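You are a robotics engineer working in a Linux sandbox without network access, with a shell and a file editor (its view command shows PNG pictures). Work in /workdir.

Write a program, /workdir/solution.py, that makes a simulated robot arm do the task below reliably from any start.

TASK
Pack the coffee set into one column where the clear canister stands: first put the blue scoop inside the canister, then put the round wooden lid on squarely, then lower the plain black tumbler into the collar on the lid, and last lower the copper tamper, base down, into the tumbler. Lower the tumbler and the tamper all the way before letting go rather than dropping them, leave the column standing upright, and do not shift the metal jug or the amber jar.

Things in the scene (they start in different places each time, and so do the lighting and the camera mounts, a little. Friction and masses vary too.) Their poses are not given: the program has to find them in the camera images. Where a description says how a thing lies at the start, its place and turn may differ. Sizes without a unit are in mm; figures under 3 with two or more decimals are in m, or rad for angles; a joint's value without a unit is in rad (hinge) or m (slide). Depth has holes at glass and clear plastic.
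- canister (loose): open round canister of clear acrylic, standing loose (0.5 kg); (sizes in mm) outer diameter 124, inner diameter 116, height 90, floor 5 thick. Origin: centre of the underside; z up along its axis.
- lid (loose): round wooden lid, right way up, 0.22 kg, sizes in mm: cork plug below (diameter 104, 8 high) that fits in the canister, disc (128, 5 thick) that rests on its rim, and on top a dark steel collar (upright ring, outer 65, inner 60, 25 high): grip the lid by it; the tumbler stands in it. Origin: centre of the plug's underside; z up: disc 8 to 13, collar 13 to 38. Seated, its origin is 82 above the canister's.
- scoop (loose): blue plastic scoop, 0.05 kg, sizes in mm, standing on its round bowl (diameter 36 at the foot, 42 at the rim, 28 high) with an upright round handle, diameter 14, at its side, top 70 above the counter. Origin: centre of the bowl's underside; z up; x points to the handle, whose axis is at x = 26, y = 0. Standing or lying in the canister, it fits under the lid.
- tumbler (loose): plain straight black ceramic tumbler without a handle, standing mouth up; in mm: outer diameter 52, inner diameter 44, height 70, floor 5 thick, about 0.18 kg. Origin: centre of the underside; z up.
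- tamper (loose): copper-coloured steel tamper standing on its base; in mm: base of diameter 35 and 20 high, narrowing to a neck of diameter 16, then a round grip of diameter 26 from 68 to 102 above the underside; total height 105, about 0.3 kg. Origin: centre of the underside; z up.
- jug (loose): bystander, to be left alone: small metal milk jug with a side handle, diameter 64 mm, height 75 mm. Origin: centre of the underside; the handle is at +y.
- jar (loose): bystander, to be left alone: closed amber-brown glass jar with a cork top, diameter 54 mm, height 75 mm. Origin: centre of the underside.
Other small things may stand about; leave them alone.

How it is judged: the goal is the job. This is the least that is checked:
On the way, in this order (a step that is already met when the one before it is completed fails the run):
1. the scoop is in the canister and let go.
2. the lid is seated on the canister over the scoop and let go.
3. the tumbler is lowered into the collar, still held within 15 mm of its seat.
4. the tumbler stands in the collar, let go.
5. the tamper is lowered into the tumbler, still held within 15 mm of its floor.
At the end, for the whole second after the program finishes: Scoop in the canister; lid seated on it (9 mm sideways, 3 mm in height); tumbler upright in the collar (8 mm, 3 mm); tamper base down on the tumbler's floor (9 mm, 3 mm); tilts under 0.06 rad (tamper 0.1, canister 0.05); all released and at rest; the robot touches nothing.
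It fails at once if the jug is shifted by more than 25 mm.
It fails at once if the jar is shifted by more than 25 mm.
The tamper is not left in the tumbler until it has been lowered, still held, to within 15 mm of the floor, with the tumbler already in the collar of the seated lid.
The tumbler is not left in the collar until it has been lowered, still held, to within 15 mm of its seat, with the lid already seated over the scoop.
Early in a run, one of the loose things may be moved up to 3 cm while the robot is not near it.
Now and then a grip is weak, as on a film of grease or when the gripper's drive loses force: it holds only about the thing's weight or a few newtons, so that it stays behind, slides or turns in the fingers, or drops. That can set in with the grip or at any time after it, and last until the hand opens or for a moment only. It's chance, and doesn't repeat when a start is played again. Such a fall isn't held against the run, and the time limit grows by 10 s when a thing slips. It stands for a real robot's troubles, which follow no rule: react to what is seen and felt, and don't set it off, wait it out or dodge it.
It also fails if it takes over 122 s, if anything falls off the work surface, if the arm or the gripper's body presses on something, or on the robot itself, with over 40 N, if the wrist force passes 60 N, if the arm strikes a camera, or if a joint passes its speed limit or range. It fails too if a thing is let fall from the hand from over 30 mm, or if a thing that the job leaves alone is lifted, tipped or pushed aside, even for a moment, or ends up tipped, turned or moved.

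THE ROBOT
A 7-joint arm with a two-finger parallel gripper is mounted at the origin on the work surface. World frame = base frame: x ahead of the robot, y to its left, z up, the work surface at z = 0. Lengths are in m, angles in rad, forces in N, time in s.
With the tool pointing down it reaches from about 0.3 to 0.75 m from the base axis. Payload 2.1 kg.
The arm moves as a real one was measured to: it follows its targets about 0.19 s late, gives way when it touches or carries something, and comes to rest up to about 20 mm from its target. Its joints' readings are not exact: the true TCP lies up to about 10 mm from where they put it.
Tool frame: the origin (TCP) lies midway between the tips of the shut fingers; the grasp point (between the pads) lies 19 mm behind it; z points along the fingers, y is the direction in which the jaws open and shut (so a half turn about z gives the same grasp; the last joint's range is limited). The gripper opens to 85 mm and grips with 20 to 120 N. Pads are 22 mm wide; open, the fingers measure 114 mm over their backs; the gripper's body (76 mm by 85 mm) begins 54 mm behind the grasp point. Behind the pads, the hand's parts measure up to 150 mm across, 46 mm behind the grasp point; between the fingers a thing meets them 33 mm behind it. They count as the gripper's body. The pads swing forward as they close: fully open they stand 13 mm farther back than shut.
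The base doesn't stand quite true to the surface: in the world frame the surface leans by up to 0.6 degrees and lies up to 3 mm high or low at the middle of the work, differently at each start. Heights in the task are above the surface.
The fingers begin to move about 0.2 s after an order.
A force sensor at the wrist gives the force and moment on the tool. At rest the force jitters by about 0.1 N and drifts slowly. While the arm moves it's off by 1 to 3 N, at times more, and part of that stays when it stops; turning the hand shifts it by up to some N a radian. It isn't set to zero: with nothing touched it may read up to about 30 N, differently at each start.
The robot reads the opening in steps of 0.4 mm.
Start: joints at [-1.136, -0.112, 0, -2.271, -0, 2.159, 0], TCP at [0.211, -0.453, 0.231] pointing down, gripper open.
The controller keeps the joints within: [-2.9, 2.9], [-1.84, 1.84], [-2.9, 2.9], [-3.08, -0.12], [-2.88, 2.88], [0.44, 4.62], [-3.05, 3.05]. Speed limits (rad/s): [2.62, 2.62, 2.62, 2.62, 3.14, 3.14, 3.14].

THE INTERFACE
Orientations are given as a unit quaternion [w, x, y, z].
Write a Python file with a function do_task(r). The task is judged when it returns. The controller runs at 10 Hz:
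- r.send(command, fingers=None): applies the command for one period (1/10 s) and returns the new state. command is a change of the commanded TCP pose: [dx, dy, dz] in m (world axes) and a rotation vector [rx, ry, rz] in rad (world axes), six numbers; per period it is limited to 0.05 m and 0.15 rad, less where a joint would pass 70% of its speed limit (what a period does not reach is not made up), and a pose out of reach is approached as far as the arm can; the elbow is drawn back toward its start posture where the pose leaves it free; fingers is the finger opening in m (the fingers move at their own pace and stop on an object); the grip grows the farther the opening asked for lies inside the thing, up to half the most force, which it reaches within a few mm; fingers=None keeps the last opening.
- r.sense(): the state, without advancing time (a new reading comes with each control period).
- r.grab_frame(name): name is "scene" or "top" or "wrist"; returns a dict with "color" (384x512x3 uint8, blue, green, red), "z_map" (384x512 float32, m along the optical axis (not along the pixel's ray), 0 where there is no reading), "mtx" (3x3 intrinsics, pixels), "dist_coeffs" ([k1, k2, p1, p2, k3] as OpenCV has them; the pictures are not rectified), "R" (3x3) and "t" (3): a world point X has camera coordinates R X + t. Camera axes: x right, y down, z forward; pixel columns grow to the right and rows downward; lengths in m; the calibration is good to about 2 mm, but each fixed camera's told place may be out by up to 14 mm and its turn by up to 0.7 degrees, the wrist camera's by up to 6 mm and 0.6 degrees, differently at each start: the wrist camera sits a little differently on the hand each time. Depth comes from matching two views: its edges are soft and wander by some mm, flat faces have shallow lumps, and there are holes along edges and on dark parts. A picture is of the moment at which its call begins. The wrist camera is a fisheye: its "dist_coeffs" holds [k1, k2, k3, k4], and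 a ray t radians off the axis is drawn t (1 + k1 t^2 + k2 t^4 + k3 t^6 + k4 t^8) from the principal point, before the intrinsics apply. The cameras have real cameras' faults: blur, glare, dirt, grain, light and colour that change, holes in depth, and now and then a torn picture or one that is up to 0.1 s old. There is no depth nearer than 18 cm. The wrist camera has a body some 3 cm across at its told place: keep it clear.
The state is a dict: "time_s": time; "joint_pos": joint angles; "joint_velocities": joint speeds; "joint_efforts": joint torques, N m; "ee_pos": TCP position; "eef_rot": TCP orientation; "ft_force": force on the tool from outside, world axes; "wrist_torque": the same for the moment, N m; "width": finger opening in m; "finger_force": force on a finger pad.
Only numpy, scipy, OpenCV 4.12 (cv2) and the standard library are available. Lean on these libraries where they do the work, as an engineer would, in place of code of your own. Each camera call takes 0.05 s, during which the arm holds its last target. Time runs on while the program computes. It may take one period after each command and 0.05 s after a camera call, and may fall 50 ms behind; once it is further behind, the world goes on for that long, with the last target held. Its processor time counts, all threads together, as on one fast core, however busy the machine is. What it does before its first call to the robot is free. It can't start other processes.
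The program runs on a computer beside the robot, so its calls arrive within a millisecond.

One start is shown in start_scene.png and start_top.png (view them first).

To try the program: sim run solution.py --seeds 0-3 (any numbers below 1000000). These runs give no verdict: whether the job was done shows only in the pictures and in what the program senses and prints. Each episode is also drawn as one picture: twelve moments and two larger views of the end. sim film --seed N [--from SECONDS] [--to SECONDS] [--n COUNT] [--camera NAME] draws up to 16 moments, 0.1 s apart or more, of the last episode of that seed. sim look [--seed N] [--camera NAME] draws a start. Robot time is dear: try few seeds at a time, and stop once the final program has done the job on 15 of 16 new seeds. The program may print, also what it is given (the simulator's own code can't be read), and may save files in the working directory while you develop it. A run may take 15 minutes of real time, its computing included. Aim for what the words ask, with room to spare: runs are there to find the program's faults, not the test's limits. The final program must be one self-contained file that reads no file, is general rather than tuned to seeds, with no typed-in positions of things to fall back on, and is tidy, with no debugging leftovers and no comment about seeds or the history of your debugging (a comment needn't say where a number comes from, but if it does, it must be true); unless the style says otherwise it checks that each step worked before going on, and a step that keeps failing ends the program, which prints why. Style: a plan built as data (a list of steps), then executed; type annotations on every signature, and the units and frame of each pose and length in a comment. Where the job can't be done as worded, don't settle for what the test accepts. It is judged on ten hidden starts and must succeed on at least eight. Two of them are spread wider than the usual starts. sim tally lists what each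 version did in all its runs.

View /workdir/start_scene.png

View /workdir/start_top.png

```bash
cd /workdir; ls -la; sim --help; sim run --help; sim look --help; sim film --help; nproc; python3 -V; python3 -c "import matplotlib; print(1)"
```

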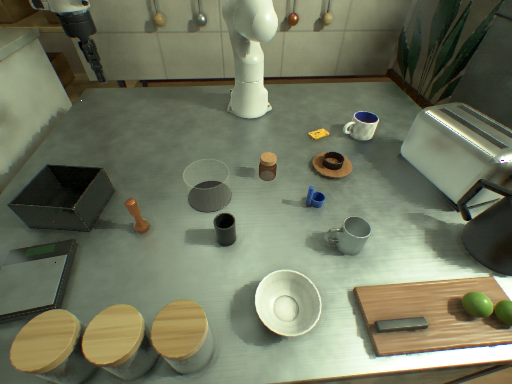

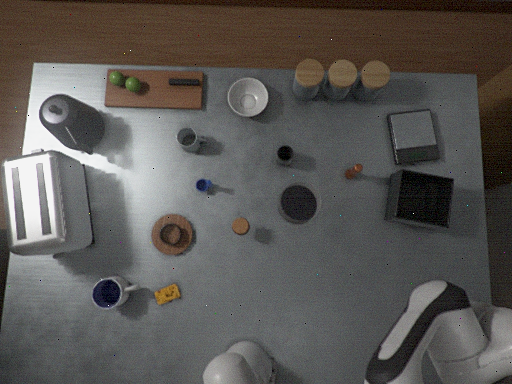

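```text
total 644
drwxr-xr-x  3 agent agent   4096 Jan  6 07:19 .
drwxr-xr-x 23 root  root    4096 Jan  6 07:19 ..
drwxr-xr-x  2 agent agent   4096 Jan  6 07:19 pics
-rw-r--r--  1 agent agent 267945 Jan  1  1970 start_scene.png
-rw-r--r--  1 agent agent 375695 Jan  1  1970 start_top.png
usage: sim [-h] {run,look,film,tally} ...

positional arguments:
  {run,look,film,tally}

options:
  -h, --help            show this help message and exit
usage: sim run [-h] [--seeds SEEDS] [--film] program

positional arguments:
  program

options:
  -h, --help     show this help message and exit
  --seeds SEEDS
  --film
usage: sim look [-h] [--seed SEED] [--camera CAMERA]

options:
  -h, --help       show this help message and exit
  --seed SEED
  --camera CAMERA
usage: sim film [-h] [--seed SEED] [--from START] [--to STOP] [--n N]
                [--camera CAMERA]

options:
  -h, --help       show this help message and exit
  --seed SEED
  --from START
  --to STOP
  --n N
  --camera CAMERA
4
Python 3.13.15
Traceback (most recent call last):
  File "<string>", line 1, in <module>
    import matplotlib; print(1)
    ^^^^^^^^^^^^^^^^^
ModuleNotFoundError: No module named 'matplotlib'
```

```bash
cd /workdir; ls pics; for s in 1 2 3; do sim look --seed $s --camera top; done; sim look --seed 1 --camera wrist; sim tally
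mkdir -p data
cat > cap.py <<'E'
import numpy as np, pickle, time
def do_task(r):
    s=r.sense(); print(s)
    out={'s':s}
    for n in ['scene','top','wrist']:
        out[n]=[r.grab_frame(n) for i in range(4)]
        f=out[n][0]
        print(n,f['mtx'],f['dist_coeffs'],f['R'],f['t'],-f['R'].T@f['t'])
    pickle.dump(out,open('data/c%d.pkl'%(time.time()*1000),'wb'))
E
sim run cap.py --seeds 0; ls data pics
```

```text
picture: /workdir/pics/look_1.png
picture: /workdir/pics/look_2.png
picture: /workdir/pics/look_3.png
picture: /workdir/pics/look_4.png
no runs yet
seed 0: ran (1.9 s)
  peaks (forces smoothed over 0.04 s; joint_speed as a share of its limit): {'wrist_N': 0.04, 'joint_speed': 0.0}
  printed:
    {'time_s': 0.0, 'joint_pos': array([-1.13601440e+00, -1.08136346e-01,  2.75439527e-05, -2.27611714e+00,
           -1.46735433e-07,  2.15875604e+00,  2.71588920e-05]), 'joint_velocities': array([-0.00145425, -0.0006557 , -0.00065213, -0.0011274 ,  0.00040012,
            0.00241817,  0.00168121]), 'joint_efforts': array([ -0.0759432 , -27.66880191,  -0.16546607,  23.92800763,
             0.66048755,   2.70884184,   0.05443819]), 'ee_pos': array([ 0.20946105, -0.45098345,  0.22714981]), 'eef_rot': array([-0.00247982,  0.84296579, -0.53794739, -0.003889  ]), 'ft_force': array([  3.76814354,   7.26439005, -12.16925749]), 'wrist_torque': array([ 0.21274774, -0.01532015,  0.05327625]), 'finger_force': 0.0, 'width': 0.085562}
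    scene [[265.70666667   0.         255.5       ]
     [  0.         265.70666667 191.5       ]
     [  0.           0.           1.        ]] [0.0016 0.     0.     0.     0.    ] [[ 0.11683095  0.9930322   0.01541349]
     [ 0.72030212 -0.07403882 -0.68969784]
     [-0.68375097  0.09168042 -0.72393322]] [-0.04761168 -0.33330146  1.14982612] [ 1.03183499 -0.08281386  0.6032539 ]
    top [[368.62933333   0.         255.5       ]
     [  0.         368.62933333 191.5       ]
     [  0.           0.           1.        ]] [-0.  0.  0.  0.  0.] [[-0.01300919 -0.99990613 -0.0043002 ]
     [-0.98990208  0.0134859  -0.14110987]
     [ 0.14115462  0.00242105 -0.9899846 ]] [-0.01835247  0.51804111  1.10909377] [ 0.35601751 -0.02802217  1.17100755]
    wrist [[212.116   0.    252.668]
     [  0.    212.38  190.9  ]
     [  0.      0.      1.   ]] [-1.84e-02 -1.22e-03 -1.33e-03  4.00e-05] [[ 9.07006021e-01  4.21117059e-01 -7.07910202e-04]
     [ 4.04181842e-01 -8.70056391e-01  2.82203677e-01]
     [ 1.18224861e-01 -2.56246559e-01 -9.59354253e-01]] [-0.01186543 -0.51071005  0.23641214] [ 0.18923196 -0.37877001  0.37091885]
1 run
data:
c1799220041906.pkl

pics:
look_1.png
look_2.png
look_3.png
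look_4.png
```

```bash
cd /workdir; cat > v.py <<'E'
import pickle,cv2,numpy as np,glob
d=pickle.load(open(sorted(glob.glob('data/c*.pkl'))[0],'rb'))
ims=[]
for n in ['scene','top','wrist']:
    f=d[n][0]
    z=f['z_map'];v,u=np.indices(z.shape);K=f['mtx']
    P=np.dstack([(u-K[0,2])/K[0,0]*z,(v-K[1,2])/K[1,1]*z,z]);W=(P-f['t'])@f['R']
    h=cv2.applyColorMap(np.clip((W[...,2]+.02)/.14*255,0,255).astype('u1'),cv2.COLORMAP_JET);h[z==0]=0
    ims.append(cv2.resize(np.hstack([f['color'],h]),None,fx=1.8,fy=1.8,interpolation=cv2.INTER_CUBIC))
cv2.imwrite('a.png',np.vstack(ims[:2]));cv2.imwrite('b.png',ims[2])
cv2.imwrite('c.png',np.vstack([np.hstack([cv2.imread(f'pics/look_{i}.png') for i in p]) for p in [(1,2),(3,4)]]))
E
python3 v.py
```

View /workdir/a.png

View /workdir/c.png

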